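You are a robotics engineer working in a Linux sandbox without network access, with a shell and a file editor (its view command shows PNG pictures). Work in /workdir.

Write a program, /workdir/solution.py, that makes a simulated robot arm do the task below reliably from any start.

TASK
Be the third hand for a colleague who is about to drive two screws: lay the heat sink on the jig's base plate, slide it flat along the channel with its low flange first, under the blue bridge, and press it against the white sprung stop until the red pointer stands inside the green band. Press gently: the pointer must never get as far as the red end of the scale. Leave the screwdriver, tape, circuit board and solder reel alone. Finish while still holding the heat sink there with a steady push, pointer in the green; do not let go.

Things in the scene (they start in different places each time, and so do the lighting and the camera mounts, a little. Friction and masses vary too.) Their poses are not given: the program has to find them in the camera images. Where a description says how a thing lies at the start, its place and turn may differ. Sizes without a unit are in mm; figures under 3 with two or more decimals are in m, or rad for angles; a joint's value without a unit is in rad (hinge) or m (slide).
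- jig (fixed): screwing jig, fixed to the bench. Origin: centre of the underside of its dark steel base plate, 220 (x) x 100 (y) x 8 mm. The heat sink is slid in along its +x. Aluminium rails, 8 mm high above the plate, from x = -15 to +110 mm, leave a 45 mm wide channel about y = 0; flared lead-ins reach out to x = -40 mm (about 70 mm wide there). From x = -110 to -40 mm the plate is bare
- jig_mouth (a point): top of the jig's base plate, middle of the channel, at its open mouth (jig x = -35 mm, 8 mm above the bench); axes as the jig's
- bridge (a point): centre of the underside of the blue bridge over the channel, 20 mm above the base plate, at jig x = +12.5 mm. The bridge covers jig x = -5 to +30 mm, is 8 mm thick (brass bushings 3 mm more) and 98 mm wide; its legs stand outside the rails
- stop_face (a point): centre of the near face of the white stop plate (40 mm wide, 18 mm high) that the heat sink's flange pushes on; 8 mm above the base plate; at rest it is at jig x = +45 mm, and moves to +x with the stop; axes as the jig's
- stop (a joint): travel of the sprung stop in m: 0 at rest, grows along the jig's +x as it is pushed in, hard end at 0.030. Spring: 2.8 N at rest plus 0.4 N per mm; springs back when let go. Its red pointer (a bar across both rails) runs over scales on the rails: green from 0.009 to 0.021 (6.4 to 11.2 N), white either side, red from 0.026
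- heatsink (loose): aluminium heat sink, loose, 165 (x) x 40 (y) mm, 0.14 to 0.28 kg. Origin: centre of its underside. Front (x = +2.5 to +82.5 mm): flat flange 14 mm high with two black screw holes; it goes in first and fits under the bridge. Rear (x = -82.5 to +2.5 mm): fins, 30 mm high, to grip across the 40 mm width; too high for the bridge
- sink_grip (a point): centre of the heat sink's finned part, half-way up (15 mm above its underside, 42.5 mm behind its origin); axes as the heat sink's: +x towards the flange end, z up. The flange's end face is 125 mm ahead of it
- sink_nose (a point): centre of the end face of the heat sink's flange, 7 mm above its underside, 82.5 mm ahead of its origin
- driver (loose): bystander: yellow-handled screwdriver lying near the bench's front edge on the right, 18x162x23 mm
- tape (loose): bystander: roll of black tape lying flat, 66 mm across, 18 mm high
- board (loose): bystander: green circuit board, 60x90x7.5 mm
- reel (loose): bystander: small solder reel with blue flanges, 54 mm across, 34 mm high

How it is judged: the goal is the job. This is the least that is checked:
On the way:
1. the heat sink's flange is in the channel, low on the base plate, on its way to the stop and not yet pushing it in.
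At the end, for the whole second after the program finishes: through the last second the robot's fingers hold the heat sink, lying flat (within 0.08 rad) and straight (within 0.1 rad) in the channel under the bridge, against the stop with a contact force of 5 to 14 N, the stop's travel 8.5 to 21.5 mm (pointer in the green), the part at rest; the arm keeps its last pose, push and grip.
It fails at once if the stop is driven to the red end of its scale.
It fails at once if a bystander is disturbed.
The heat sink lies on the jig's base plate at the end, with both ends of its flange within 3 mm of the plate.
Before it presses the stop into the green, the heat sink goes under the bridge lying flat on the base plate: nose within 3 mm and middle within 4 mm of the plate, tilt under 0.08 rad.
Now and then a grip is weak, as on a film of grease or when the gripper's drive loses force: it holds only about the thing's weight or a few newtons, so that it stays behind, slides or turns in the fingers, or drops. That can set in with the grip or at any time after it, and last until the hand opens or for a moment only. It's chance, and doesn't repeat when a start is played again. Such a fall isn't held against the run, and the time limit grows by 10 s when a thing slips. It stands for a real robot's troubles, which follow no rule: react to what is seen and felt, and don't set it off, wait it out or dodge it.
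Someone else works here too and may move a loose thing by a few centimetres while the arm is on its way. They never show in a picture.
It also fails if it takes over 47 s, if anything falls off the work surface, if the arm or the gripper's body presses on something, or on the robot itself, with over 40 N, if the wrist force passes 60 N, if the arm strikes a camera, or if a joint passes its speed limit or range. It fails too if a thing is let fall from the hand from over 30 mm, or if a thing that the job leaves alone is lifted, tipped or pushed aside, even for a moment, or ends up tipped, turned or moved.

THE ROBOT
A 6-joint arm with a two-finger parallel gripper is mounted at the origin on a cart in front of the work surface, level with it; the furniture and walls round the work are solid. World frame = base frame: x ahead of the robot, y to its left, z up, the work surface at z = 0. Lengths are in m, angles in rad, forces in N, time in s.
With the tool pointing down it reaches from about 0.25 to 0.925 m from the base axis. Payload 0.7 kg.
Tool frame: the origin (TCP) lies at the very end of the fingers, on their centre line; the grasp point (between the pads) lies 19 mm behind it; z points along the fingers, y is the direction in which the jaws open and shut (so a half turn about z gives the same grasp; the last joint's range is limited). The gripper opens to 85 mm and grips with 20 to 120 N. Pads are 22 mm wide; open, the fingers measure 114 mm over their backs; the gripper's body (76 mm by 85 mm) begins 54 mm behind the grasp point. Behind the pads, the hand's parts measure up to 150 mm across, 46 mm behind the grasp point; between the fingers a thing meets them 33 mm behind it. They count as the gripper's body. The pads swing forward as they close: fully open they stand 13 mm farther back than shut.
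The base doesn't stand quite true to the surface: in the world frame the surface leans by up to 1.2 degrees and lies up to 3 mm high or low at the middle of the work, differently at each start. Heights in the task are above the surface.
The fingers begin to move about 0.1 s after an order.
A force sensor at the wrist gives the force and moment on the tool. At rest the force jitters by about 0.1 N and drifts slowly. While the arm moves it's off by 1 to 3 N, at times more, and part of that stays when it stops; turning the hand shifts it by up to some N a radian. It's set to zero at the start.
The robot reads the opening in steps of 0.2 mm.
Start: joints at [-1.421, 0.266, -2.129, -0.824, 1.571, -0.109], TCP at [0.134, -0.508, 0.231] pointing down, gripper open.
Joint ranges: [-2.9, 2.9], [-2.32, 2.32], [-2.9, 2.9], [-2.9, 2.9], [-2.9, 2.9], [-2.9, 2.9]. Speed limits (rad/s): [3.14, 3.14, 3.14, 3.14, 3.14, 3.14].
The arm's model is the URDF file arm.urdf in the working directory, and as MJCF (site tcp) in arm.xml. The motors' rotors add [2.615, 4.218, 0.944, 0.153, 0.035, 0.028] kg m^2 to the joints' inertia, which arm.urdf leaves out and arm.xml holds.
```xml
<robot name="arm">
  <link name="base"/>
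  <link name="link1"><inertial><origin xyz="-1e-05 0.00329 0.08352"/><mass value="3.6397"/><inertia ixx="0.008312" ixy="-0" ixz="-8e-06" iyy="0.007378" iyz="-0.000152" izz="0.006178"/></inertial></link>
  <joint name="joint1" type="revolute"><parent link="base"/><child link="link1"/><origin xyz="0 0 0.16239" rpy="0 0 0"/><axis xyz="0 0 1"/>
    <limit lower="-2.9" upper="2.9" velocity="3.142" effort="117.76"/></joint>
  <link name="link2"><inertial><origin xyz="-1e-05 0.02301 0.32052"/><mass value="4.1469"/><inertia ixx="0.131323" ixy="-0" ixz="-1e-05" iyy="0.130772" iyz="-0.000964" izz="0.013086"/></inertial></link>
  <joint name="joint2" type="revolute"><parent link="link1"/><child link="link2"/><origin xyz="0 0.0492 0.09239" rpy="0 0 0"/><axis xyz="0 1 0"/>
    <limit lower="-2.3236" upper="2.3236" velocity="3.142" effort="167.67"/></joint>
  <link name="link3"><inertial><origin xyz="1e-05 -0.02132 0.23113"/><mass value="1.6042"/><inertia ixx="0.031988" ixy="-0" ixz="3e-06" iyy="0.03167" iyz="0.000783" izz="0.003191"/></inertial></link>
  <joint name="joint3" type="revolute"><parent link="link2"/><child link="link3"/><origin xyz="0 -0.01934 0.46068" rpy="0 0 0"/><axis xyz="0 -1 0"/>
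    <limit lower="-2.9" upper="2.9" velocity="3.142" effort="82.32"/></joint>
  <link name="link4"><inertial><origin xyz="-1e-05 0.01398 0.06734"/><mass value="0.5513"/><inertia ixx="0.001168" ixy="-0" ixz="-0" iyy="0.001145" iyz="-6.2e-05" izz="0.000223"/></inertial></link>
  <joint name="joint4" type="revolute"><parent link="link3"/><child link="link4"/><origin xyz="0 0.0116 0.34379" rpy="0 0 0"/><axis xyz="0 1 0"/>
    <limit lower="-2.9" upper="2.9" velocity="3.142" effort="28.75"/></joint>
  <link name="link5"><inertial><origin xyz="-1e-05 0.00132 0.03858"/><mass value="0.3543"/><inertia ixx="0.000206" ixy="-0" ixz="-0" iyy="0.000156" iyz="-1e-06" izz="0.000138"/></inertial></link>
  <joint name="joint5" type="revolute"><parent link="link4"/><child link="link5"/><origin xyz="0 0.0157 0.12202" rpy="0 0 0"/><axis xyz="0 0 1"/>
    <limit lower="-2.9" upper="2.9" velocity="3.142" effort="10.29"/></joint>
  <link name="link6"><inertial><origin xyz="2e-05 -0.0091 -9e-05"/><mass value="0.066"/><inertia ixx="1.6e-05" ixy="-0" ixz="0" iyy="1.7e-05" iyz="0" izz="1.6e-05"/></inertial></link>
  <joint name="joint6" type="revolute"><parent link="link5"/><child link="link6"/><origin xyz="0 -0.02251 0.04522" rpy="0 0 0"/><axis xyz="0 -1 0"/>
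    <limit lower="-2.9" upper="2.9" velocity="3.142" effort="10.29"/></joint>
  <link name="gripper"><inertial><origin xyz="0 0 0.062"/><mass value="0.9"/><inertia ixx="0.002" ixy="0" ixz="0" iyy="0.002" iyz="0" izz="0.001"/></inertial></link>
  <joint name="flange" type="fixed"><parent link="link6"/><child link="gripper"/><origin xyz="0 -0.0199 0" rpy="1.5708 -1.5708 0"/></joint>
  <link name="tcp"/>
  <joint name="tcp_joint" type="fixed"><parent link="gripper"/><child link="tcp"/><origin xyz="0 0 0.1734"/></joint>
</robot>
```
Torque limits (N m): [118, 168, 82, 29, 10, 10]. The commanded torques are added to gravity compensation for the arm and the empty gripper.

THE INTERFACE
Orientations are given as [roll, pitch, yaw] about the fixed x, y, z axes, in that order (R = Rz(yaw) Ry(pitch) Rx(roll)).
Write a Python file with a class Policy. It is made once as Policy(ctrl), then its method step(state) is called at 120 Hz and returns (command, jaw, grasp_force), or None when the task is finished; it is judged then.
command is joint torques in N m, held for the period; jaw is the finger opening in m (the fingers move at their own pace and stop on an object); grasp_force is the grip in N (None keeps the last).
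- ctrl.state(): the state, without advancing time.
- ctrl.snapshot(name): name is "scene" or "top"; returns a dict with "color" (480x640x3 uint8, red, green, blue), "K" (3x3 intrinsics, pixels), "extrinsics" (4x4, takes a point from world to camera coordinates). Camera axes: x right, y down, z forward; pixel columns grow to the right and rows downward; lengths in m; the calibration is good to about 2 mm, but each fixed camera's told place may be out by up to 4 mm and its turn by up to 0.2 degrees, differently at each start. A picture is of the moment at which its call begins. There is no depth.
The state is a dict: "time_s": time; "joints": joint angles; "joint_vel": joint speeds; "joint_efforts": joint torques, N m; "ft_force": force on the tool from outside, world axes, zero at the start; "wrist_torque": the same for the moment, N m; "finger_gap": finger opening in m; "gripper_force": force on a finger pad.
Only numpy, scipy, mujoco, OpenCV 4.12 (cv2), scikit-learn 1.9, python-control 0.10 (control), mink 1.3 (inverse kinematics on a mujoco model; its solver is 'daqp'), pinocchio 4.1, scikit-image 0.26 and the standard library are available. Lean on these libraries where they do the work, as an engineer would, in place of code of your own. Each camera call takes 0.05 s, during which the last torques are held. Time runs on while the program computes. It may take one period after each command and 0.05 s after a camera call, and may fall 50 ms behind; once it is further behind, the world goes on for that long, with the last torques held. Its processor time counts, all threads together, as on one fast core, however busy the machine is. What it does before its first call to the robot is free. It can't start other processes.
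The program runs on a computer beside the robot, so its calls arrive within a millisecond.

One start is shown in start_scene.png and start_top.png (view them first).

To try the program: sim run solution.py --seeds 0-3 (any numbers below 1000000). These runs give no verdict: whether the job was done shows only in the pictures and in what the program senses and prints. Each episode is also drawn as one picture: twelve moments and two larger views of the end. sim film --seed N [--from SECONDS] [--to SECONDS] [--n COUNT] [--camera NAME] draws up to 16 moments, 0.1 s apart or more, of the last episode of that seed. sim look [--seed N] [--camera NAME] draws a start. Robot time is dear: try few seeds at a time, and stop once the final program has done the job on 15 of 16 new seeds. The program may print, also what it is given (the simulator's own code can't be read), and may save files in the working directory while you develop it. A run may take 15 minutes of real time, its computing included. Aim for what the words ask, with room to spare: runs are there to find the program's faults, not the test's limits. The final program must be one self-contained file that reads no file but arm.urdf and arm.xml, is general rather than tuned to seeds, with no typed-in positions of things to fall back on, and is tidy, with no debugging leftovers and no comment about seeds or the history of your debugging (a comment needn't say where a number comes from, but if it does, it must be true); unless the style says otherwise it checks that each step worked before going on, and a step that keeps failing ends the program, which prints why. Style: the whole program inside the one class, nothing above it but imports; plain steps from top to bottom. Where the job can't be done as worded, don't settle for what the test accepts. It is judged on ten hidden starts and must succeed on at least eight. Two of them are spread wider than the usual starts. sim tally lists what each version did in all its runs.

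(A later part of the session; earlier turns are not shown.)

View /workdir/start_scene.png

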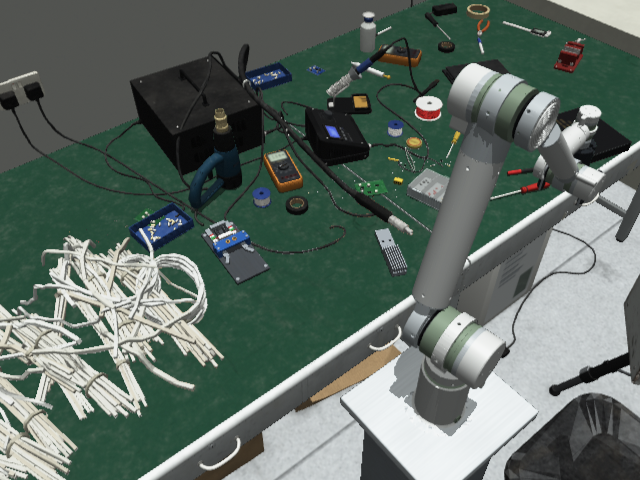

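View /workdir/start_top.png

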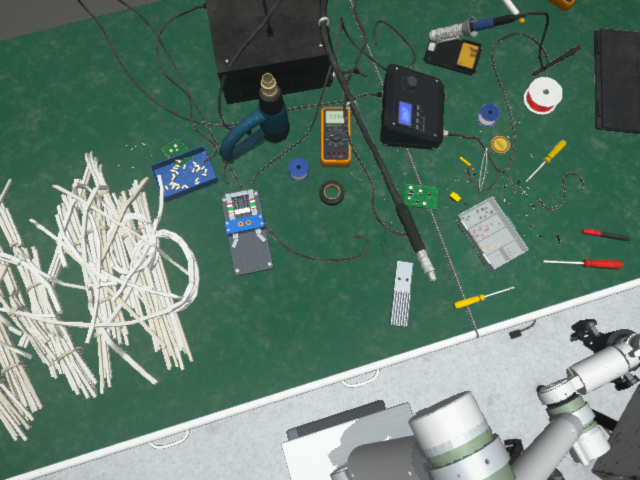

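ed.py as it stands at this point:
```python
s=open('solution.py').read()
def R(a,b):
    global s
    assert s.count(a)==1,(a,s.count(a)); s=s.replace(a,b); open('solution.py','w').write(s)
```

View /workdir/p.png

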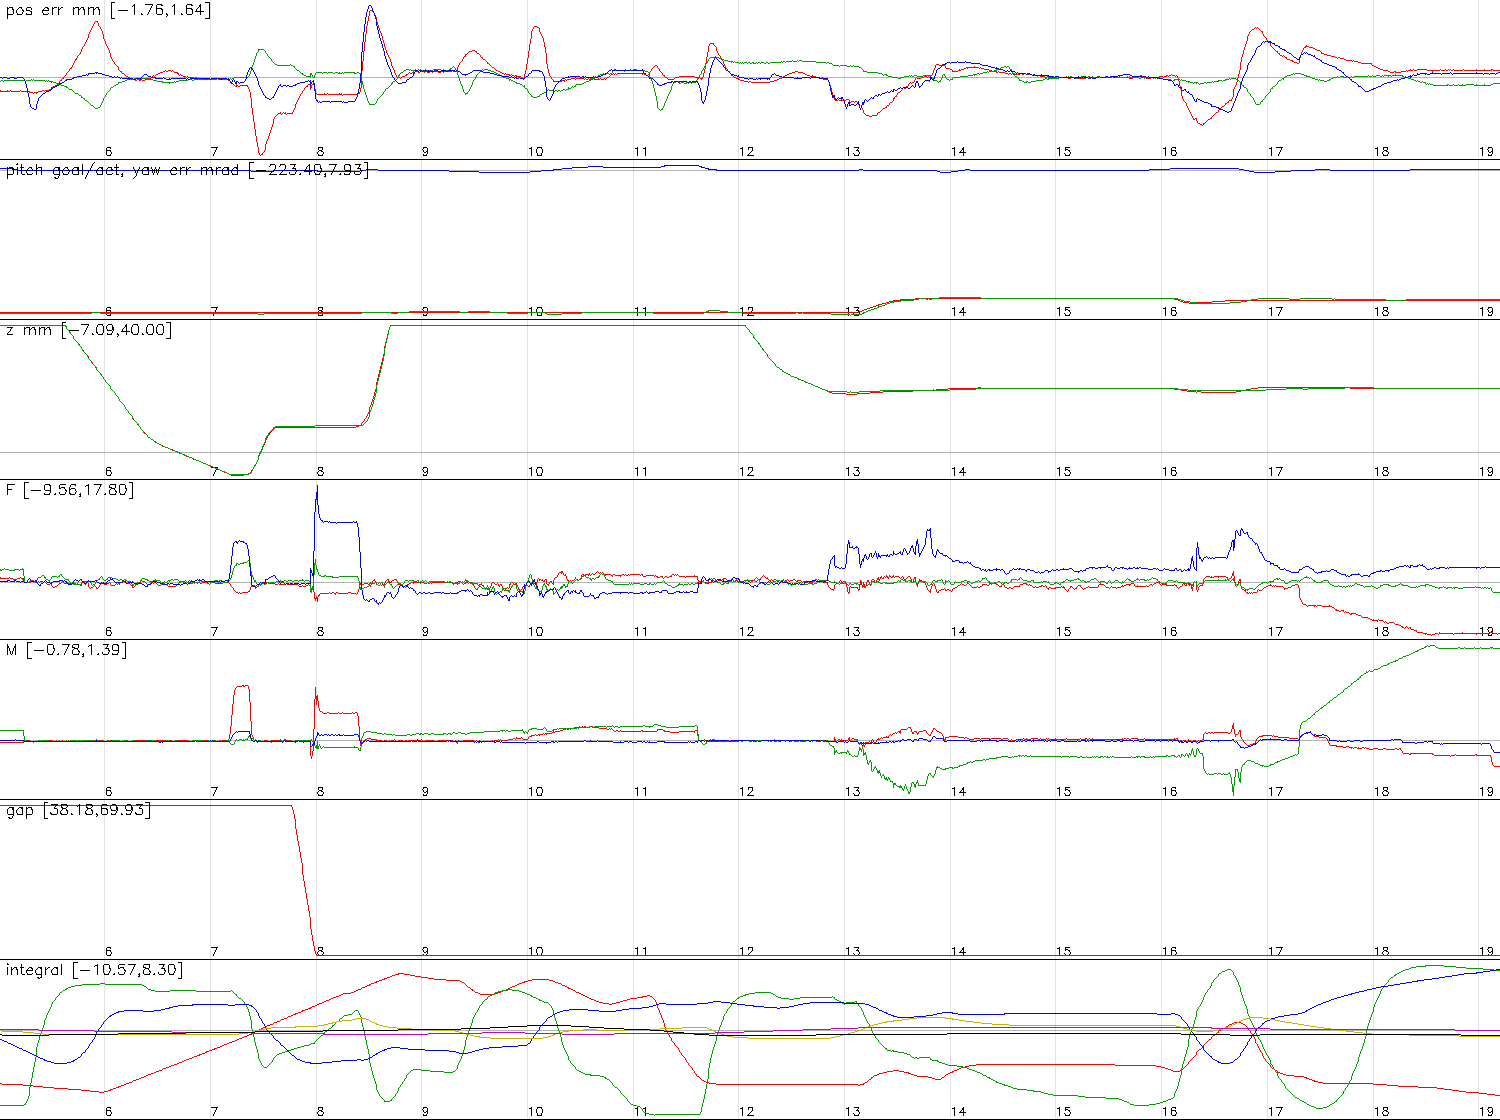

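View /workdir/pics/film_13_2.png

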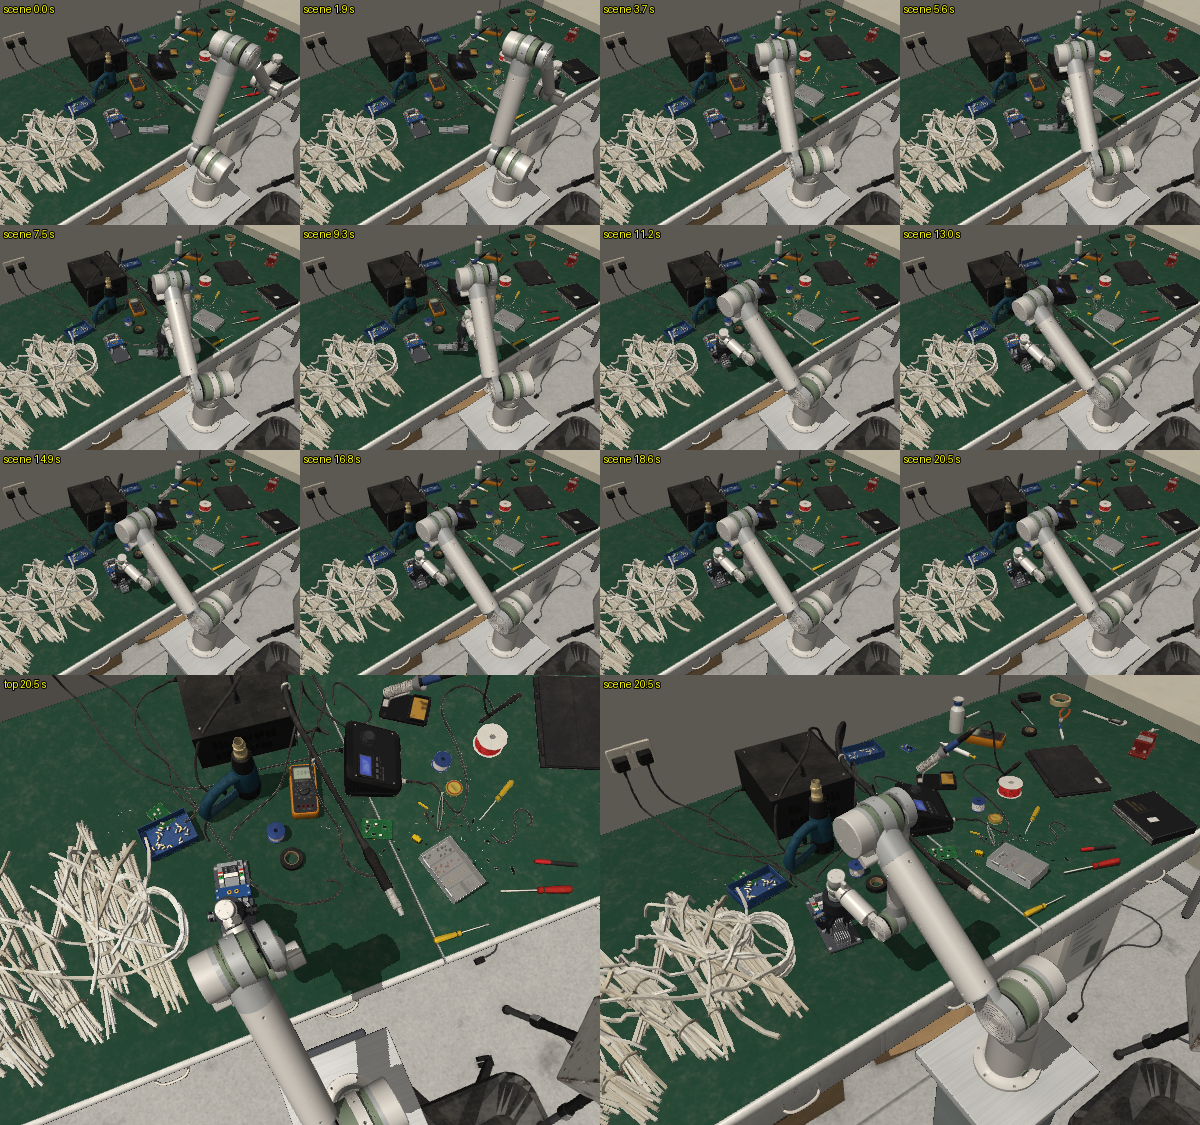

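```bash
cd /workdir; python - <<'E'
from ed import R
R('> 3.2 * view','> 2.9 * view')
E
OMP_NUM_THREADS=1 python t3.py | tail -n +9 | nl -v0 | awk '!/masked 0 /' | cut -c1-70
cat solution.py devtail.txt > dev.py; sim run dev.py --seeds 35,47,54,10
```

```text
    19	 0.81 masked 192 0.85 jig [0.552 0.218] -0.24 [ 0.54 -0.09  0.0
    23	 0.64 masked 622 0.86 jig [0.568 0.243] -0.18 [ 0.62 -0.03  0.0
    32	 0.79 masked 57 0.84 jig [0.493 0.216] -0.06 [ 0.46 -0.15  0.06
    35	 0.63 masked 320 0.84 jig [0.637 0.251] -0.22 [ 0.62 -0.21  0.0
    41	 0.66 masked 507 0.85 jig [0.604 0.209] 0.15 [ 0.45 -0.04  0.06
    47	 0.55 masked 923 0.8 jig [0.667 0.217] 0.06 [ 0.46 -0.19  0.06 
    50	 0.68 masked 461 0.84 jig [0.63  0.195] 0.25 [ 0.49 -0.05  0.06
    55	 0.69 masked 533 0.85 jig [0.611 0.233] -0.08 [ 0.55 -0.16  0.0
seed 35: ran (24.76 s)
  peaks (forces smoothed over 0.04 s; joint_speed as a share of its limit): {'wrist_N': 9.61, 'joint_speed': 0.71}; upsets: ['heatsink was moved 22 mm at 2.3 s']
  printed:
       fit top [0.637  0.2446] -0.211 d=[2.  0.1] seen=0.75
       fit top [ 0.6087 -0.1886] 2.171 d=[1.9 0.2] seen=1.00
       edge 0.0575
       fit scene [ 0.6124 -0.2218] 2.136 d=[-13.9   0.5] seen=0.81
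       fit scene [ 0.6128 -0.2207] 2.153 d=[-6.2  1.6] seen=0.97
    approach t=8.1 z=0.0549 p=-0.220 F=[ 2.3 -1.  -0.3] gap=69.9 gf=0 reach=0.1125 q3=-1.66 q6=-2.64 
    grasp t=11.2 z=0.0085 p=-0.220 F=[-1.7 -0.8  9.8] gap=38.2 gf=91 reach=0.1125 q3=-1.67 q6=-2.64 
       fit scene [ 0.6099 -0.2219] 2.137 d=[1.6 2.9] seen=0.78
       fit scene [ 0.6088 -0.2215] 2.137 d=[1.  0.7] seen=0.77
    lift t=12.3 z=0.0579 p=-0.220 F=[-0.2 -0.2 -1.5] gap=38.2 gf=90 reach=0.1125 q3=-1.66 q6=-2.64 
       fit top [0.5362 0.2664] -0.212 d=[6.4 0.3] seen=0.26
    carry t=16.0 z=0.0576 p=-0.220 F=[ 1.2 -1.  -1.4] gap=38.2 gf=90 reach=0.1189 q3=-2.25 q6=0.66 
       fit top [0.5336 0.2672] -0.217 d=[2.8 1.3] seen=0.31
    lay_down t=18.3 z=0.0218 p=-0.192 F=[ 0.7 -0.7  5.8] gap=38.2 gf=91 reach=0.1218 q3=-2.23 q6=0.66 -0.0
    slide_in t=20.9 z=0.0214 p=-0.201 F=[ 0.4 -0.2  5.7] gap=38.2 gf=91 reach=0.1218 q3=-2.09 q6=0.59 
       edge 0.0725
    Holding the heat sink at 15.0 mm of travel with 8.8 N.
    press t=23.5 z=0.0215 p=-0.201 F=[-8.9 -0.7  2.3] gap=38.2 gf=91 reach=0.1218 q3=-2.04 q6=0.57 
    id 125 cpu ms 50/99 [0.  9.2] jolt 10.7
seed 47: ran (19.92 s)
  peaks (forces smoothed over 0.04 s; joint_speed as a share of its limit): {'wrist_N': 1.17, 'joint_speed': 0.5}
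  printed:
       fit top [0.6435 0.2303] 0.131 d=[-0.7  5.4] seen=0.86
       fit top [ 0.4645 -0.2063] -1.794 d=[ 1.4 -0.2] seen=1.00
       edge 0.0575
    Attempt 1 failed at 3.5 s: the heat sink is no longer under the hand.
    let_go t=4.4 z=0.0799 p=-0.220 F=[-0.7 -0.8  0.2] gap=69.9 gf=0 reach=0.1125 q3=-2.34 q6=1.41 
       fit top [ 0.4644 -0.2063] -1.794 d=[ 1.4 -0.2] seen=1.00
    find_sink_again t=6.6 z=0.1500 p=0.000 F=[ 0.1 -2.  -0.4] gap=69.9 gf=0 reach=0.1125 q3=-2.29 q6=1.32 
    Attempt 2 failed at 8.5 s: the heat sink is no longer under the hand.
    let_go t=9.4 z=0.0801 p=-0.220 F=[-0.9 -0.5  0. ] gap=69.9 gf=0 reach=0.1125 q3=-2.34 q6=1.41 
       fit top [ 0.4644 -0.2063] -1.794 d=[ 1.4 -0.2] seen=1.00
    find_sink_again t=11.7 z=0.1500 p=0.000 F=[-0.1 -1.9 -0.3] gap=69.9 gf=0 reach=0.1125 q3=-2.29 q6=1.32 
    Attempt 3 failed at 13.6 s: the heat sink is no longer under the hand.
    let_go t=14.5 z=0.0801 p=-0.220 F=[-0.6 -0.6  0.2] gap=69.9 gf=0 reach=0.1125 q3=-2.35 q6=1.41 
       fit top [ 0.4644 -0.2063] -1.794 d=[ 1.4 -0.2] seen=1.00
    find_sink_again t=16.7 z=0.1500 p=0.000 F=[ 0.  -1.9 -0.2] gap=69.9 gf=0 reach=0.1125 q3=-2.29 q6=1.32 
    Attempt 4 failed at 18.6 s: the heat sink is no longer under the hand.
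    Giving up: the heat sink is not held against the stop.
    id 1128 cpu ms 50/99 [ 0.  10.1] jolt 4.7
seed 54: ran (34.38 s)
  peaks (forces smoothed over 0.04 s; joint_speed as a share of its limit): {'wrist_N': 16.44, 'joint_speed': 0.6}; upsets: ['heatsink was moved 30 mm at 2.5 s']
  printed:
       fit top [ 0.5283 -0.0049] 0.070 d=[-1.6  0.3] seen=1.00
       fit top [ 0.5146 -0.2423] 3.083 d=[ 0.8 -2.6] seen=1.00
       fit scene [ 0.5218 -0.0088] 0.068 d=[ 1.5 -3.9] seen=1.00
       edge 0.058
       fit scene [ 0.4908 -0.2652] 3.083 d=[-16.5   2.2] seen=0.64
       fit scene [ 0.4899 -0.2659] 3.109 d=[-5.2  5.6] seen=0.60
    approach t=5.3 z=0.0550 p=-0.220 F=[-3.3 -1.9 -0.6] gap=69.9 gf=0 reach=0.1125 q3=-1.94 q6=-0.47 
    grasp t=8.5 z=0.0075 p=-0.220 F=[-0.1  0.9  0.2] gap=39.3 gf=37 reach=0.1125 q3=-1.95 q6=-0.47 
    let_go t=13.9 z=0.0798 p=-0.220 F=[-0.3 -0.6  1. ] gap=69.9 gf=0 reach=0.1125 q3=-1.93 q6=0.30 
       fit scene [ 0.5009 -0.2411] 2.226 d=[-8.5 -0.9] seen=0.85
    approach t=17.8 z=0.0550 p=0.050 F=[ 5.6 -3.5  2. ] gap=69.9 gf=0 reach=0.1125 q3=-2.12 q6=-2.80 
    grasp t=21.1 z=0.0061 p=0.050 F=[ 0.6 -0.4  9.9] gap=38.2 gf=92 reach=0.1125 q3=-2.12 q6=-2.80 
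       fit scene [ 0.502  -0.2404] 2.234 d=[ 2.6 -1.8] seen=0.58
       fit scene [ 0.5001 -0.2397] 2.234 d=[1.8 1. ] seen=0.59
    lift t=22.2 z=0.0555 p=0.050 F=[-0.5  0.1 -2.1] gap=38.2 gf=91 reach=0.1125 q3=-2.12 q6=-2.80 
       fit top [ 0.4207 -0.0188] 0.067 d=[ 3.3 -4.9] seen=0.17
    carry t=25.4 z=0.0562 p=0.050 F=[ 3.3 -5.4 -2.2] gap=38.2 gf=91 reach=0.1155 q3=-2.66 q6=-0.24 
       fit scene [ 0.4177 -0.0132] 0.067 d=[ 0.4 -4.8] seen=0.47
    lay_down t=27.7 z=0.0176 p=0.076 F=[ 0.5 -0.5  5.5] gap=38.2 gf=91 reach=0.1159 q3=-2.64 q6=-0.23 0.0002
    slide_in t=30.6 z=0.0171 p=0.076 F=[ 0.2 -0.2  9.5] gap=38.2 gf=92 reach=0.1159 q3=-2.45 q6=-0.20 
       edge None
    Holding the heat sink at 14.8 mm of travel with 8.7 N.
    press t=33.1 z=0.0178 p=0.076 F=[-8.7  1.4  2.3] gap=38.2 gf=91 reach=0.1159 q3=-2.39 q6=-0.20 
    id 7469 cpu ms 50/99 [0.  8.3] jolt 13.7
seed 10: ran (18.88 s)
  peaks (forces smoothed over 0.04 s; joint_speed as a share of its limit): {'wrist_N': 12.76, 'joint_speed': 0.6}
  printed:
       fit top [0.617 0.042] -0.169 d=[1.7 2.3] seen=1.00
       fit top [ 0.4599 -0.2701] -2.151 d=[0.2 0. ] seen=1.00
       fit scene [0.6192 0.0407] -0.165 d=[-0.  -4.4] seen=1.00
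       edge 0.058
       fit top [ 0.4611 -0.2708] -2.169 d=[0.1 1.3] seen=0.47
    approach t=3.6 z=0.0551 p=-0.220 F=[-1.1 -0.1 -0.1] gap=69.9 gf=0 reach=0.1125 q3=-2.22 q6=1.66 
    grasp t=6.6 z=0.0112 p=-0.220 F=[-1.5 -2.  12.2] gap=38.2 gf=91 reach=0.1125 q3=-2.21 q6=1.66 
       fit scene [ 0.461  -0.2747] -2.150 d=[3.1 2.1] seen=0.11
    lift t=7.7 z=0.0606 p=-0.220 F=[ 0.1 -0.  -2.2] gap=38.2 gf=90 reach=0.1125 q3=-2.22 q6=1.66 
       fit top [0.5124 0.06  ] -0.167 d=[2.6 0.6] seen=0.42
    carry t=9.8 z=0.0605 p=-0.220 F=[ 0.6 -2.9 -2.1] gap=38.2 gf=90 reach=0.1151 q3=-2.52 q6=0.20 
       fit top [0.5102 0.0602] -0.171 d=[0.3 0.7] seen=0.20
    lay_down t=12.2 z=0.0218 p=-0.195 F=[0.5 0.2 6.4] gap=38.2 gf=91 reach=0.1154 q3=-2.49 q6=0.20 0.0001
    slide_in t=15.0 z=0.0208 p=-0.198 F=[1.  0.3 7.1] gap=38.2 gf=92 reach=0.1154 q3=-2.32 q6=0.18 
       edge 0.072
    Holding the heat sink at 14.0 mm of travel with 8.4 N.
    press t=17.6 z=0.0212 p=-0.198 F=[-8.3 -0.1  1.9] gap=38.2 gf=91 reach=0.1154 q3=-2.26 q6=0.17 
    id 7077 cpu ms 50/99 [0.  8.4] jolt 13.8
seed 10 drawn, picture: /workdir/pics/film_17_10.png
seed 35 drawn, picture: /workdir/pics/film_17_35.png
seed 47 drawn, picture: /workdir/pics/film_17_47.png
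seed 54 drawn, picture: /workdir/pics/film_17_54.png
4 run
```

```bash
cd /workdir; cat > sh.py <<'E'
import pickle,sys,numpy as np,cv2
o=[]
for a in sys.argv[1:]:
    i,ks=a.split(':'); L,P=pickle.load(open(f'data/run_{i}.pkl','rb'))
    for k in eval(ks+','):
        t,ph,v,H=P[k]; h=v['P']@H@[.04,0,-.02,1]; u=tuple(np.round(h[:2]/h[2])+.5)
        im=cv2.resize(cv2.getRectSubPix(v['image'],(120,120),u),None,fx=3,fy=3,interpolation=cv2.INTER_CUBIC)[...,::-1].copy()
        m=cv2.resize(cv2.getRectSubPix(np.uint8(~v['free']),(120,120),u),None,fx=3,fy=3)
        cv2.drawContours(im,cv2.findContours(m,1,1)[0],-1,(255,0,255)); cv2.putText(im,f'{i} {t:.1f} {ph}',(4,14),0,.5,(0,255,255)); o.append(im)
while len(o)%4: o.append(o[0]*0)
cv2.imwrite('m.jpg',np.vstack([np.hstack(o[i:i+4]) for i in range(0,len(o),4)]))
E
python sh.py 1128:2,3 7077:2,3,7 125:-3,-2,-1 7469:-4,-3,-2,-1; python -c "
import pickle,numpy as np
L,_=pickle.load(open('data/run_7469.pkl','rb'));np.set_printoptions(suppress=True);print(L[(L[:,0]>7.9)&(L[:,0]<13.2)][::25][:,[0,8,13,17,31]].round(4))"
```

View /workdir/m.jpg

```text
[[ 7.9083  0.0073 -0.2164  0.0699  0.    ]
 [ 8.1167  0.0073 -0.0451  0.0558  0.    ]
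 [ 8.325   0.0078 11.9829  0.0382 91.3805]
 [ 8.5333  0.0075  0.9308  0.0393 30.9996]
 [ 8.7417  0.0189 -0.7781  0.0395 26.2252]
 [ 8.95    0.0221 -1.2401  0.0395 25.7338]
 [ 9.1583  0.0222 -0.9211  0.0395 25.7013]
 [ 9.3667  0.0223  0.2216  0.0395 25.6912]
 [ 9.575   0.0223 -1.3109  0.0393 27.5684]
 [ 9.7833  0.0223 -1.5307  0.0393 27.6273]
 [ 9.9917  0.0223 -1.3147  0.0393 27.6317]
 [10.2     0.0189  0.3787  0.0393 27.6482]
 [10.4083  0.0115  3.9376  0.0393 28.8452]
 [10.6167  0.0109 -0.1431  0.0393 29.0349]
 [10.825   0.0103  0.8368  0.0393 29.8154]
 [11.0333  0.0089  4.325   0.0393 31.6721]
 [11.2417  0.0075  4.4611  0.0395 27.9675]
 [11.45    0.0061  4.1207  0.0395 27.734 ]
 [11.6583  0.0047  0.1454  0.0395 27.1111]
 [11.8667  0.0019  4.2691  0.0395 27.6323]
 [12.075   0.0005  4.255   0.0395 28.1055]
 [12.2833 -0.0008  3.9171  0.0397 27.6783]
 [12.4917 -0.0018 14.7254  0.0397 29.8735]
 [12.7    -0.002   7.79    0.041   1.9415]
 [12.9083 -0.0019  1.4753  0.0696  0.    ]
 [13.1167 -0.0018  1.2623  0.0699  0.    ]]
```

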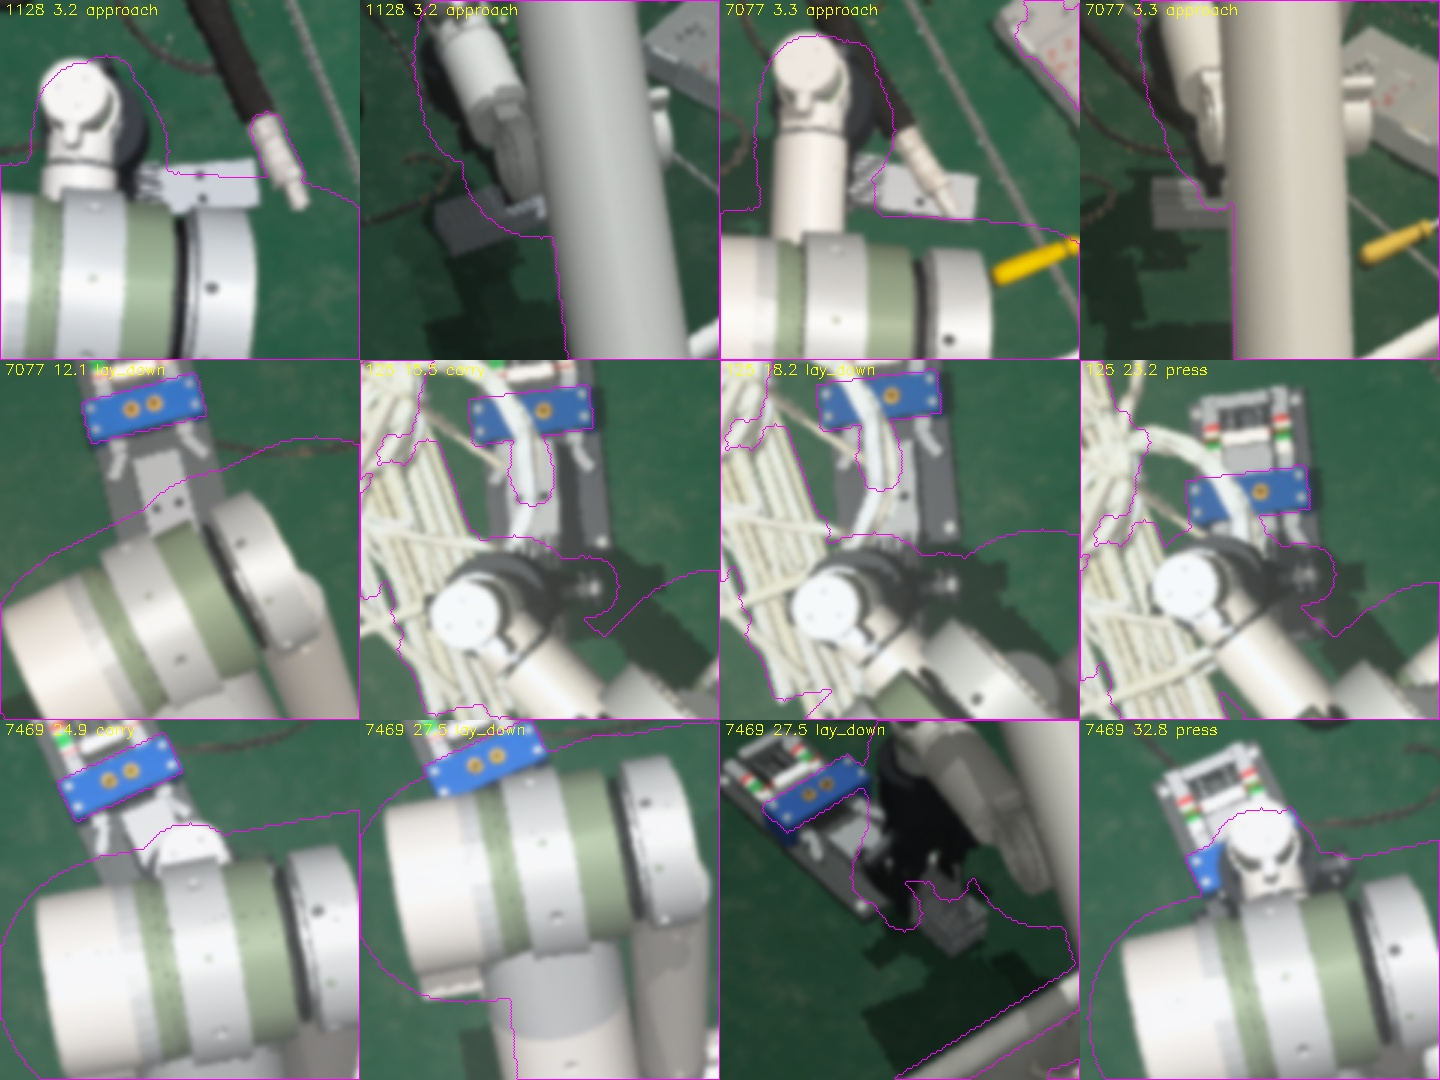

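```bash
cd /workdir; python - <<'E'
import ed
from ed import R
R('''        links, elbow_axis = self.data.xpos[1:], self.data.xaxis[2]
        rods = list(zip(links, links[1:], self.LINK_RADII))
        rods.append((links[2] - 0.08 * elbow_axis, links[2] + 0.05 * elbow_axis, 0.06))
        rods.append((links[-1], self.apply(self.hand, [0, 0, 0.10]), 0.045))
''','''        links, left = self.data.xpos[1:], self.data.xaxis[1]
        rods = [(links[1] + 0.023 * left, links[2] + 0.042 * left, 0.047),    # upper arm
                (links[2] + 0.080 * left, links[2] - 0.060 * left, 0.049),    # elbow
                (links[2] - 0.040 * left, links[3] - 0.040 * left, 0.040),    # forearm
                (links[3] + 0.020 * left, links[3] - 0.060 * left, 0.040),    # wrist
                (links[3], links[4], 0.040), (links[4], links[5], 0.040),
                (self.apply(self.hand, [0, 0, 0.23]), self.apply(self.hand, [0, 0, 0.10]), 0.043)]
''')
R("    LINK_RADII = (0.07, 0.07, 0.055, 0.04, 0.04, 0.04)\n","")
R('''    def share_seen(self, view, sink):
        return view["free"][self.outline(view, self.sink_faces, sink) > 0].mean()''','''    def share_seen(self, view, sink):
        """How much of the flange, the heat sink's clearest feature, is in sight."""
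        return view["free"][self.outline(view, self.sink_faces[:5], sink) > 0].mean()''')
R('''        for _ in range(4):
            hover =''','''        seen_from_aside = False
        for _ in range(5):
            hover =''')
R('''            if self.share_seen(view, self.sink) < 0.3 or self.in_channel(self.sink):
                return
            seen = yield from self.find(view, self.sink_faces, near=self.sink)
            self.check(seen is not None, "the heat sink is no longer under the hand")
''','''            seen = None
            if self.share_seen(view, self.sink) > 0.6:
                seen = yield from self.find(view, self.sink_faces, near=self.sink)
            if seen is None or self.share_seen(view, seen) < 0.6:
                if seen_from_aside:
                    return
                yield from self.find_sink_again()
                seen_from_aside = True
                continue
''')
R('''            yield from self.move(hover)
''','''            yield from self.move(hover)
            if self.in_channel(self.sink):
                return
''')
R("self.share_seen(view, expected) > 0.25","min(share, self.share_seen(view, expected)) > 0.4")
R('''        yield from self.move(self.offset(up=self.LIFT))''','''        share = self.share_seen(view, before)
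        yield from self.move(self.offset(up=self.LIFT), carrying=True)''')
R("self.share_seen(view, sink) < 0.1:","self.share_seen(view, sink) < 0.2:")
R("self.route(self.goal, self.carry_turn))","self.route(self.goal, self.carry_turn), carrying=True)")
R('''        difference = np.zeros(3)
        if oblique is not None and np.linalg.norm((oblique - jig)[:3, 3]) < 0.022:
            difference = (oblique - jig)[:3, 3]
''','''        landmark, difference = jig, np.zeros(3)
        if oblique is None:
            landmark, oblique = sink, (yield from self.find(scene, self.sink_faces, near=sink))
        if oblique is not None and np.linalg.norm((oblique - landmark)[:3, 3]) < 0.022:
            difference = (oblique - landmark)[:3, 3]
''')
R("into agreement on the jig.","into agreement.")
R('''        self.jaw, self.grip = 0.0, self.FIRM
        yield from self.wait(0.6)
        self.check_held()
        self.reach = self.NOSE - self.GRIP_AT
''','''        self.jaw, self.grip, self.reach = 0.0, self.FIRM, self.NOSE - self.GRIP_AT
        yield from self.wait(0.6)
        if not self.held():
            self.jaw = self.OPEN
            yield from self.wait(0.5)
            self.jaw = 0.0
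            yield from self.wait(0.6)
        self.check_held()
''')
R('''    def check_held(self):
        self.check(0.035 < self.gap < 0.043, f"the fins are not in the fingers (gap {1000 * self.gap:.0f} mm)")
''','''    def held(self):
        return 0.035 < self.gap < 0.043 and self.pad_force > 0.55 * self.FIRM

    def check_held(self):
        self.check(self.held(), f"no firm grip on the fins ({1000 * self.gap:.0f} mm, {self.pad_force:.0f} N)")
''')
R('''        self.data.qpos[:] = self.q
''','''        self.pad_force += 0.2 * (state["gripper_force"] - self.pad_force)
        self.data.qpos[:] = self.q
''')
R("self.time = -self.PERIOD","self.time, self.pad_force = -self.PERIOD, 0.0")
s=ed.s
R(s[s.index("    def move("):s.index("    def descend(")],'''    def move(self, end, via=None, slowness=1.0, guarded=True, carrying=False):
        """Minimum-jerk move through free space. A knock stops it; a failing grip brakes it."""
        start = self.goal.copy()
        distance = np.linalg.norm(end[:3] - start[:3])
        swing = np.arctan2(end[1], end[0]) - np.arctan2(start[1], start[0])
        turn = abs(end[3] - start[3] - swing) + abs(end[4] - start[4])
        duration = slowness * max(0.35, 2.7 * np.sqrt(distance), 0.3 + 0.85 * turn)
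        u, rate = 0.0, 1.0
        yield
        while u < 1.0:
            if carrying and (rate < 1.0 or not self.held()):
                rate -= self.dt / 0.25
                self.sink = self.held_pose(0.0)
                self.check(rate > 0.0, "the grip gave way on the move")
            u = min(1.0, u + rate * (self.dt if u else self.PERIOD) / duration)
            self.goal = self.curve(start, via, end, u ** 3 * (10 - 15 * u + 6 * u ** 2))
            self.check(not guarded or u < 0.3 or self.jolt < 15.0, "the hand knocked against something")
            yield

''')
R(s[s.index("        bearing = np.arctan2(place[1]"):s.index('        raise self.StepFailed("the heat sink or the jig is out')],'''        plans = [(lean, *option) for lean in (0.22, 0.16, 0.10) for option in options]
        from_base = self.wrap(self.heading(self.sink) - np.arctan2(place[1], place[0]) + 0.1)
        if may_regrasp and abs(from_base) > 2.7:
            plans += [(0.22, flip, turn, None) for flip, turn, _ in options]
        plans += [(lean, *option) for lean in (0.04, -0.05, -0.15) for option in options]
        for lean, flip, turn, carry_turn in plans:
            start = np.r_[self.goal[:3], self.goal[3] + flip, self.goal[4] * np.cos(flip)]
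            hover = np.r_[place, height, start[3] + turn, -lean]
            path = [self.curve(start, None, hover, u) for u in np.linspace(0.15, 1, 6)]
            if carry_turn is not None:
                over_jig, via = self.route(hover, carry_turn)
                path += [self.curve(hover, via, over_jig, u) for u in np.linspace(0, 1, 7)]
            if self.reachable(path + path[-1:], self.half_turn + flip):
                self.goal, self.half_turn, self.carry_turn = start, self.half_turn + flip, carry_turn
                return hover
            yield
''')
R('''    def route(''','''    def reachable(self, path, half_turn):
        q = self.q_goal
        for goal in path:
            q = self.inverse_kinematics(q, goal, half_turn)
            if np.abs(q).max() > 2.81:
                return False
        return True

    def route(''')
R(s[s.index("        for _ in range(3):\n            first_push"):s.index('        raise self.StepFailed("the pointer does not')],'''        for trims in range(3):
            first_push = -(yield from self.average(lambda: self.force[0], 0.3))
            edge = self.stop_edge(self.look("top"))
            push = -(yield from self.average(lambda: self.force[0], 0.3))
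            travel = max(push - self.PRELOAD, 0) / self.SPRING if edge is None else edge - self.edge_at_rest
            self.check_held()
            steady = push > 5.0 and first_push + self.force[0] < 1.2
            if steady and abs(travel - self.GREEN) < 0.0025:
                print(f"Holding the heat sink at {1000 * travel:.1f} mm of travel with {push:.1f} N.")
                return
            self.check(steady or trims == 0, f"the push does not hold ({1000 * travel:.1f} mm, {push:.1f} N)")
            yield from self.slide(self.GREEN - travel, speed=0.010, max_push=11.5)
''')
E
cat solution.py devtail.txt > dev.py; sim run dev.py --seeds 47,56,43,20
```

```text
seed 47: ran (29.12 s)
  peaks (forces smoothed over 0.04 s; joint_speed as a share of its limit): {'wrist_N': 16.39, 'joint_speed': 0.5}
  printed:
       fit top [0.6435 0.2303] 0.131 d=[-0.7  5.4] seen=0.81
       fit top [ 0.4645 -0.2063] -1.794 d=[ 1.4 -0.2] seen=1.00
       fit scene [ 0.4645 -0.2091] -1.784 d=[4. 1.] seen=1.00
       edge 0.0575
       fit top [ 0.4642 -0.2073] -1.804 d=[ 2.4 -0.3] seen=0.68
    approach t=3.8 z=0.0552 p=-0.220 F=[-0.6 -0.8  0. ] gap=69.9 gf=0 reach=0.1125 q3=-2.35 q6=1.41 
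    grasp t=7.0 z=0.0083 p=-0.220 F=[-0.2  0.5 -0.7] gap=39.5 gf=27 reach=0.1125 q3=-2.34 q6=1.41 
       fit scene [ 0.4436 -0.1885] -1.793 d=[-13.9 -24.5] seen=0.00
    Attempt 1 failed at 7.5 s: the grip gave way on the move.
    let_go t=9.0 z=0.0796 p=-0.220 F=[-0.2 -0.2 -0.2] gap=69.9 gf=0 reach=0.1125 q3=-2.35 q6=1.41 
       fit top [ 0.4672 -0.2083] -1.792 d=[-2.2  1.7] seen=1.00
    find_sink_again t=11.2 z=0.1500 p=0.000 F=[-0.3 -1.2 -0.2] gap=69.9 gf=0 reach=0.1125 q3=-2.29 q6=1.32 
       fit top [ 0.4666 -0.2084] -1.791 d=[-2.   1.2] seen=0.77
    approach t=13.2 z=0.0549 p=-0.220 F=[-0.2  0.1 -0. ] gap=69.9 gf=0 reach=0.1125 q3=-2.34 q6=1.40 
    grasp t=16.4 z=0.0086 p=-0.220 F=[-3.4 -3.2 13.9] gap=38.2 gf=91 reach=0.1125 q3=-2.33 q6=1.41 
       fit scene [ 0.4692 -0.1989] -1.793 d=[-9.8 -0.4] seen=0.00
    lift t=17.3 z=0.0581 p=-0.220 F=[ 0.1 -0.  -3. ] gap=38.2 gf=90 reach=0.1125 q3=-2.34 q6=1.41 
       fit top [0.5417 0.2179] 0.133 d=[7.  2.2] seen=0.62
    carry t=19.7 z=0.0579 p=-0.220 F=[ 3.1  0.6 -2.6] gap=38.2 gf=90 reach=0.1196 q3=-2.35 q6=0.17 
       fit top [0.5341 0.2141] 0.131 d=[-1.1  1.4] seen=0.72
    lay_down t=22.5 z=0.0139 p=-0.200 F=[0.3 0.5 7.6] gap=38.2 gf=91 reach=0.1186 q3=-2.32 q6=0.17 -0.0009
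    slide_in t=25.3 z=0.0137 p=-0.204 F=[1.1 0.  5.8] gap=38.2 gf=91 reach=0.1186 q3=-2.14 q6=0.15 
       edge 0.072
    Holding the heat sink at 14.5 mm of travel with 8.9 N.
    press t=27.8 z=0.0138 p=-0.204 F=[-9.  -0.4  2.5] gap=38.2 gf=91 reach=0.1186 q3=-2.08 q6=0.15 
    id 1128 cpu ms 50/99 [0.  9.4] jolt 16.4
seed 56: ran (31.57 s)
  peaks (forces smoothed over 0.04 s; joint_speed as a share of its limit): {'wrist_N': 13.07, 'joint_speed': 0.65}
  printed:
       fit top [0.6369 0.0579] 0.149 d=[ 1.6 -2.4] seen=1.00
       fit top [ 0.6009 -0.1058] 2.551 d=[-1.2  0.2] seen=1.00
       fit scene [0.6362 0.0646] 0.155 d=[ 0.4 -5.5] seen=1.00
       edge 0.058
       fit scene [ 0.6022 -0.1043] 2.552 d=[ 9.6 -0.4] seen=1.00
    approach t=4.1 z=0.0551 p=-0.220 F=[ 0.1 -2.2 -0.6] gap=69.9 gf=0 reach=0.1125 q3=-1.77 q6=0.28 
    grasp t=7.1 z=0.0105 p=-0.220 F=[-1.9 -0.6 10.8] gap=38.2 gf=91 reach=0.1125 q3=-1.78 q6=0.28 
    let_go t=10.7 z=0.0797 p=-0.220 F=[-0.1  0.1  1.7] gap=69.9 gf=0 reach=0.1125 q3=-1.77 q6=-0.49 
       fit scene [ 0.5967 -0.1333] -2.883 d=[-6.8 -0.8] seen=1.00
    approach t=14.5 z=0.0551 p=-0.220 F=[4.3 3.5 2.9] gap=69.9 gf=0 reach=0.1125 q3=-1.78 q6=2.64 
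    grasp t=17.6 z=0.0100 p=-0.220 F=[-1.9 -0.4  9.5] gap=38.2 gf=93 reach=0.1125 q3=-1.78 q6=2.64 
       fit scene [ 0.5971 -0.1331] -2.878 d=[1.6 4.5] seen=1.00
       fit scene [ 0.596  -0.1321] -2.878 d=[ 0.9 -1.2] seen=1.00
    lift t=18.6 z=0.0595 p=-0.220 F=[ 0.1 -0.1 -2.2] gap=38.2 gf=91 reach=0.1125 q3=-1.78 q6=2.64 
       fit top [0.5334 0.0415] 0.150 d=[ 4.6 -2.7] seen=0.83
    carry t=21.9 z=0.0600 p=-0.220 F=[ 3.5  3.3 -1.8] gap=38.2 gf=91 reach=0.1170 q3=-2.49 q6=-0.20 
       fit top [0.5273 0.0445] 0.149 d=[-0.6 -2.6] seen=0.72
    lay_down t=24.9 z=0.0175 p=-0.199 F=[1.1 0.2 5.1] gap=38.2 gf=92 reach=0.1169 q3=-2.46 q6=-0.19 0.001
    slide_in t=27.7 z=0.0169 p=-0.193 F=[-2.   0.2  9.9] gap=38.2 gf=93 reach=0.1169 q3=-2.27 q6=-0.17 
       edge 0.0725
    Holding the heat sink at 14.5 mm of travel with 7.4 N.
    press t=30.3 z=0.0170 p=-0.193 F=[-7.5 -0.6  3.1] gap=38.2 gf=91 reach=0.1169 q3=-2.20 q6=-0.16 
    id 1887 cpu ms 50/99 [0.  8.9] jolt 13.9
seed 43: stopped at 47.00 s: out of time (47.0 s)
  peaks (forces smoothed over 0.04 s; joint_speed as a share of its limit): {'wrist_N': 48.45, 'joint_speed': 0.6}
  printed:
       fit top [0.5449 0.0446] 0.216 d=[-0.2 -0.3] seen=1.00
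       fit top [ 0.486 -0.227] 0.042 d=[ 1. -2.] seen=1.00
       fit scene [0.5479 0.0466] 0.209 d=[ 2.1 -3.9] seen=1.00
       edge 0.058
       fit top [ 0.4876 -0.226 ] 0.036 d=[ 2.5 -1.1] seen=0.79
    approach t=3.8 z=0.0549 p=-0.220 F=[-1.7 -0.2  0. ] gap=69.9 gf=0 reach=0.1125 q3=-2.43 q6=-0.66 
    grasp t=6.7 z=0.0126 p=-0.220 F=[-0.1  1.2  7.4] gap=38.2 gf=93 reach=0.1125 q3=-2.41 q6=-0.66 
       fit scene [ 0.4868 -0.2246] 0.043 d=[-0.5  2. ] seen=0.63
       fit scene [ 0.4852 -0.2245] 0.043 d=[-1.6  0.2] seen=0.63
    lift t=7.7 z=0.0619 p=-0.220 F=[ 0.1  0.3 -2.7] gap=38.2 gf=92 reach=0.1125 q3=-2.43 q6=-0.66 
       fit scene [0.4401 0.0227] 0.215 d=[1.2 0.7] seen=0.62
    carry t=9.9 z=0.0620 p=-0.220 F=[ 0.3  0.2 -3.1] gap=38.2 gf=92 reach=0.1137 q3=-2.75 q6=-0.35 
       fit scene [0.4312 0.0426] 0.219 d=[-2.  22.1] seen=0.88
    Attempt 1 failed at 12.9 s: the heat sink sits badly in the fingers.
    let_go t=14.5 z=0.0799 p=-0.210 F=[-0.6 -0.2  2.7] gap=69.9 gf=0 reach=0.1137 q3=-2.75 q6=-0.36 
       fit top [0.4377 0.0224] 0.213 d=[3.2 1.6] seen=1.00
    find_sink_again t=16.6 z=0.1500 p=0.000 F=[-0.3  0.4  3.3] gap=69.9 gf=0 reach=0.1137 q3=-2.29 q6=-0.30 
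       fit scene [ 0.4763 -0.0254] 1.005 d=[ 0.4 -1.3] seen=0.51
       fit top [0.4376 0.0224] 0.213 d=[3.1 1.7] seen=1.00
    find_sink_again t=20.7 z=0.1500 p=0.000 F=[-0.3  0.4  2.6] gap=69.9 gf=0 reach=0.1137 q3=-2.29 q6=-0.29 
       fit scene [ 0.4804 -0.0047] 1.043 d=[20.   6.4] seen=0.72
       fit scene [0.4447 0.0212] 0.143 d=[0.  1.2] seen=1.00
    approach t=25.8 z=0.0551 p=-0.220 F=[-0.3 -0.   2.7] gap=69.9 gf=0 reach=0.1137 q3=-2.72 q6=-0.26 
    grasp t=28.8 z=0.0106 p=-0.220 F=[-0.4  0.3  7.4] gap=38.9 gf=88 reach=0.1125 q3=-2.69 q6=-0.27 
       fit scene [0.4391 0.0299] 0.144 d=[-4.8  9.5] seen=0.67
       fit scene [0.4478 0.0206] 0.144 d=[  7.3 -10.4] seen=0.50
    Attempt 2 failed at 30.2 s: the heat sink sagged in the fingers.
    let_go t=33.4 z=0.0799 p=-0.220 F=[-0.3  0.  -0.2] gap=69.9 gf=0 reach=0.1125 q3=-2.73 q6=-0.27 
       fit top [0.4379 0.023 ] 0.210 d=[-2.6 -1.4] seen=1.00
    find_sink_again t=35.5 z=0.1500 p=0.000 F=[0.2 0.5 0.2] gap=69.9 gf=0 reach=0.1125 q3=-2.29 q6=-0.22 
       fit scene [ 0.4768 -0.025 ] 0.999 d=[-6. -0.] seen=0.51
       fit top [0.4378 0.023 ] 0.210 d=[-2.6 -1.3] seen=1.00
    find_sink_again t=39.7 z=0.1500 p=0.000 F=[0.1 0.7 0.3] gap=69.9 gf=0 reach=0.1125 q3=-2.29 q6=-0.28 
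       fit scene [ 0.4768 -0.0248] 0.994 d=[ 1.1 -1.4] seen=0.53
    approach t=41.8 z=0.0551 p=-0.220 F=[-0.3  0.2 -0.1] gap=69.9 gf=0 reach=0.1125 q3=-2.74 q6=-0.34 
    grasp t=44.9 z=0.0105 p=-0.220 F=[ 0.  -0.4  6.1] gap=38.6 gf=91 reach=0.1125 q3=-2.71 q6=-0.34 
       fit scene [0.4457 0.0309] 0.208 d=[8.9 6.2] seen=0.85
       fit scene [0.4418 0.0196] 0.208 d=[ -6.2 -10.3] seen=0.61
    Attempt 3 failed at 46.2 s: the heat sink sagged in the fingers.
seed 20: ran (41.37 s)
  peaks (forces smoothed over 0.04 s; joint_speed as a share of its limit): {'wrist_N': 1.18, 'joint_speed': 0.54}; upsets: ['heatsink was moved 26 mm at 2.4 s']
  printed:
       fit top [0.5426 0.1457] 0.042 d=[-2.4  0.7] seen=1.00
       fit top [ 0.4787 -0.2581] 1.075 d=[-0.9 -4.7] seen=1.00
       fit scene [0.5448 0.1461] 0.034 d=[-0.4 -3.9] seen=1.00
       edge 0.058
       fit scene [ 0.4554 -0.2795] 1.243 d=[-4.3 -1.5] seen=0.99
       fit scene [ 0.4657 -0.3107] 1.606 d=[27.6  5.7] seen=0.90
       fit scene [ 0.4539 -0.2398] 1.055 d=[-2.4 -5.7] seen=1.00
       fit scene [ 0.4538 -0.2693] 1.261 d=[-3.2 -4.8] seen=1.00
       fit scene [ 0.4595 -0.3021] 1.456 d=[ -5.2 -10.6] seen=0.94
    Attempt 1 failed at 9.3 s: the heat sink does not stay in one place.
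    let_go t=10.2 z=0.0800 p=-0.160 F=[-9.2 -2.4 -1.1] gap=69.9 gf=0 reach=0.1125 q3=-2.20 q6=-2.02 
       fit top [ 0.4579 -0.2424] 1.077 d=[-0.6 -3.7] seen=1.00
    find_sink_again t=12.5 z=0.1502 p=0.000 F=[-6.8 -4.  -0.1] gap=69.9 gf=0 reach=0.1125 q3=-2.29 q6=-1.97 
       fit scene [ 0.4543 -0.2706] 1.266 d=[-5.6 -0.6] seen=1.00
       fit scene [ 0.4615 -0.3041] 1.507 d=[ -7.  -12.9] seen=0.92
       fit scene [ 0.458  -0.2381] 1.168 d=[ 0.8 -8.6] seen=1.00
       fit scene [ 0.4535 -0.2529] 1.112 d=[6.4 3.3] seen=1.00
       fit scene [ 0.453  -0.2822] 1.318 d=[-6.5 -4.3] seen=0.99
    Attempt 2 failed at 19.3 s: the heat sink does not stay in one place.
    let_go t=20.3 z=0.0799 p=-0.160 F=[-8.8 -2.6 -1.1] gap=69.9 gf=0 reach=0.1125 q3=-2.26 q6=-1.86 
       fit top [ 0.4579 -0.2423] 1.076 d=[-0.6 -3.7] seen=1.00
    find_sink_again t=22.5 z=0.1502 p=0.000 F=[-6.4 -4.4  0.2] gap=69.9 gf=0 reach=0.1125 q3=-2.29 q6=-1.79 
       fit scene [ 0.456  -0.2718] 1.300 d=[-6.4 -2.6] seen=1.00
       fit scene [ 0.4644 -0.3068] 1.542 d=[ -9.7 -15.9] seen=0.90
       fit scene [ 0.4564 -0.2385] 1.137 d=[  3.  -11.6] seen=1.00
       fit scene [ 0.4528 -0.2673] 1.211 d=[-2.6  1.8] seen=1.00
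       fit scene [ 0.4545 -0.2984] 1.388 d=[ -6.  -11.2] seen=0.93
    Attempt 3 failed at 29.7 s: the heat sink does not stay in one place.
    let_go t=30.7 z=0.0800 p=-0.160 F=[-9.1 -2.3 -1. ] gap=69.9 gf=0 reach=0.1125 q3=-2.22 q6=-1.97 
       fit top [ 0.4578 -0.2424] 1.076 d=[-0.6 -3.7] seen=1.00
    find_sink_again t=32.9 z=0.1502 p=0.000 F=[-6.6 -3.9 -0.3] gap=69.9 gf=0 reach=0.1125 q3=-2.29 q6=-1.92 
       fit scene [ 0.4556 -0.2714] 1.290 d=[-6.1 -2. ] seen=1.00
       fit scene [ 0.4635 -0.3061] 1.527 d=[ -8.9 -15. ] seen=0.91
       fit scene [ 0.4576 -0.2381] 1.156 d=[  4.2 -12.3] seen=1.00
       fit scene [ 0.4532 -0.2531] 1.110 d=[6.1 3.6] seen=1.00
       fit scene [ 0.4532 -0.2822] 1.318 d=[-6.5 -4.6] seen=0.99
    Attempt 4 failed at 40.1 s: the heat sink does not stay in one place.
    Giving up: the heat sink is not held against the stop.
    id 5093 cpu ms 50/99 [ 0.  10.6] jolt 4.2
seed 20 drawn, picture: /workdir/pics/film_21_20.png
seed 43 drawn, picture: /workdir/pics/film_21_43.png
seed 47 drawn, picture: /workdir/pics/film_21_47.png
seed 56 drawn, picture: /workdir/pics/film_21_56.png
4 run
```

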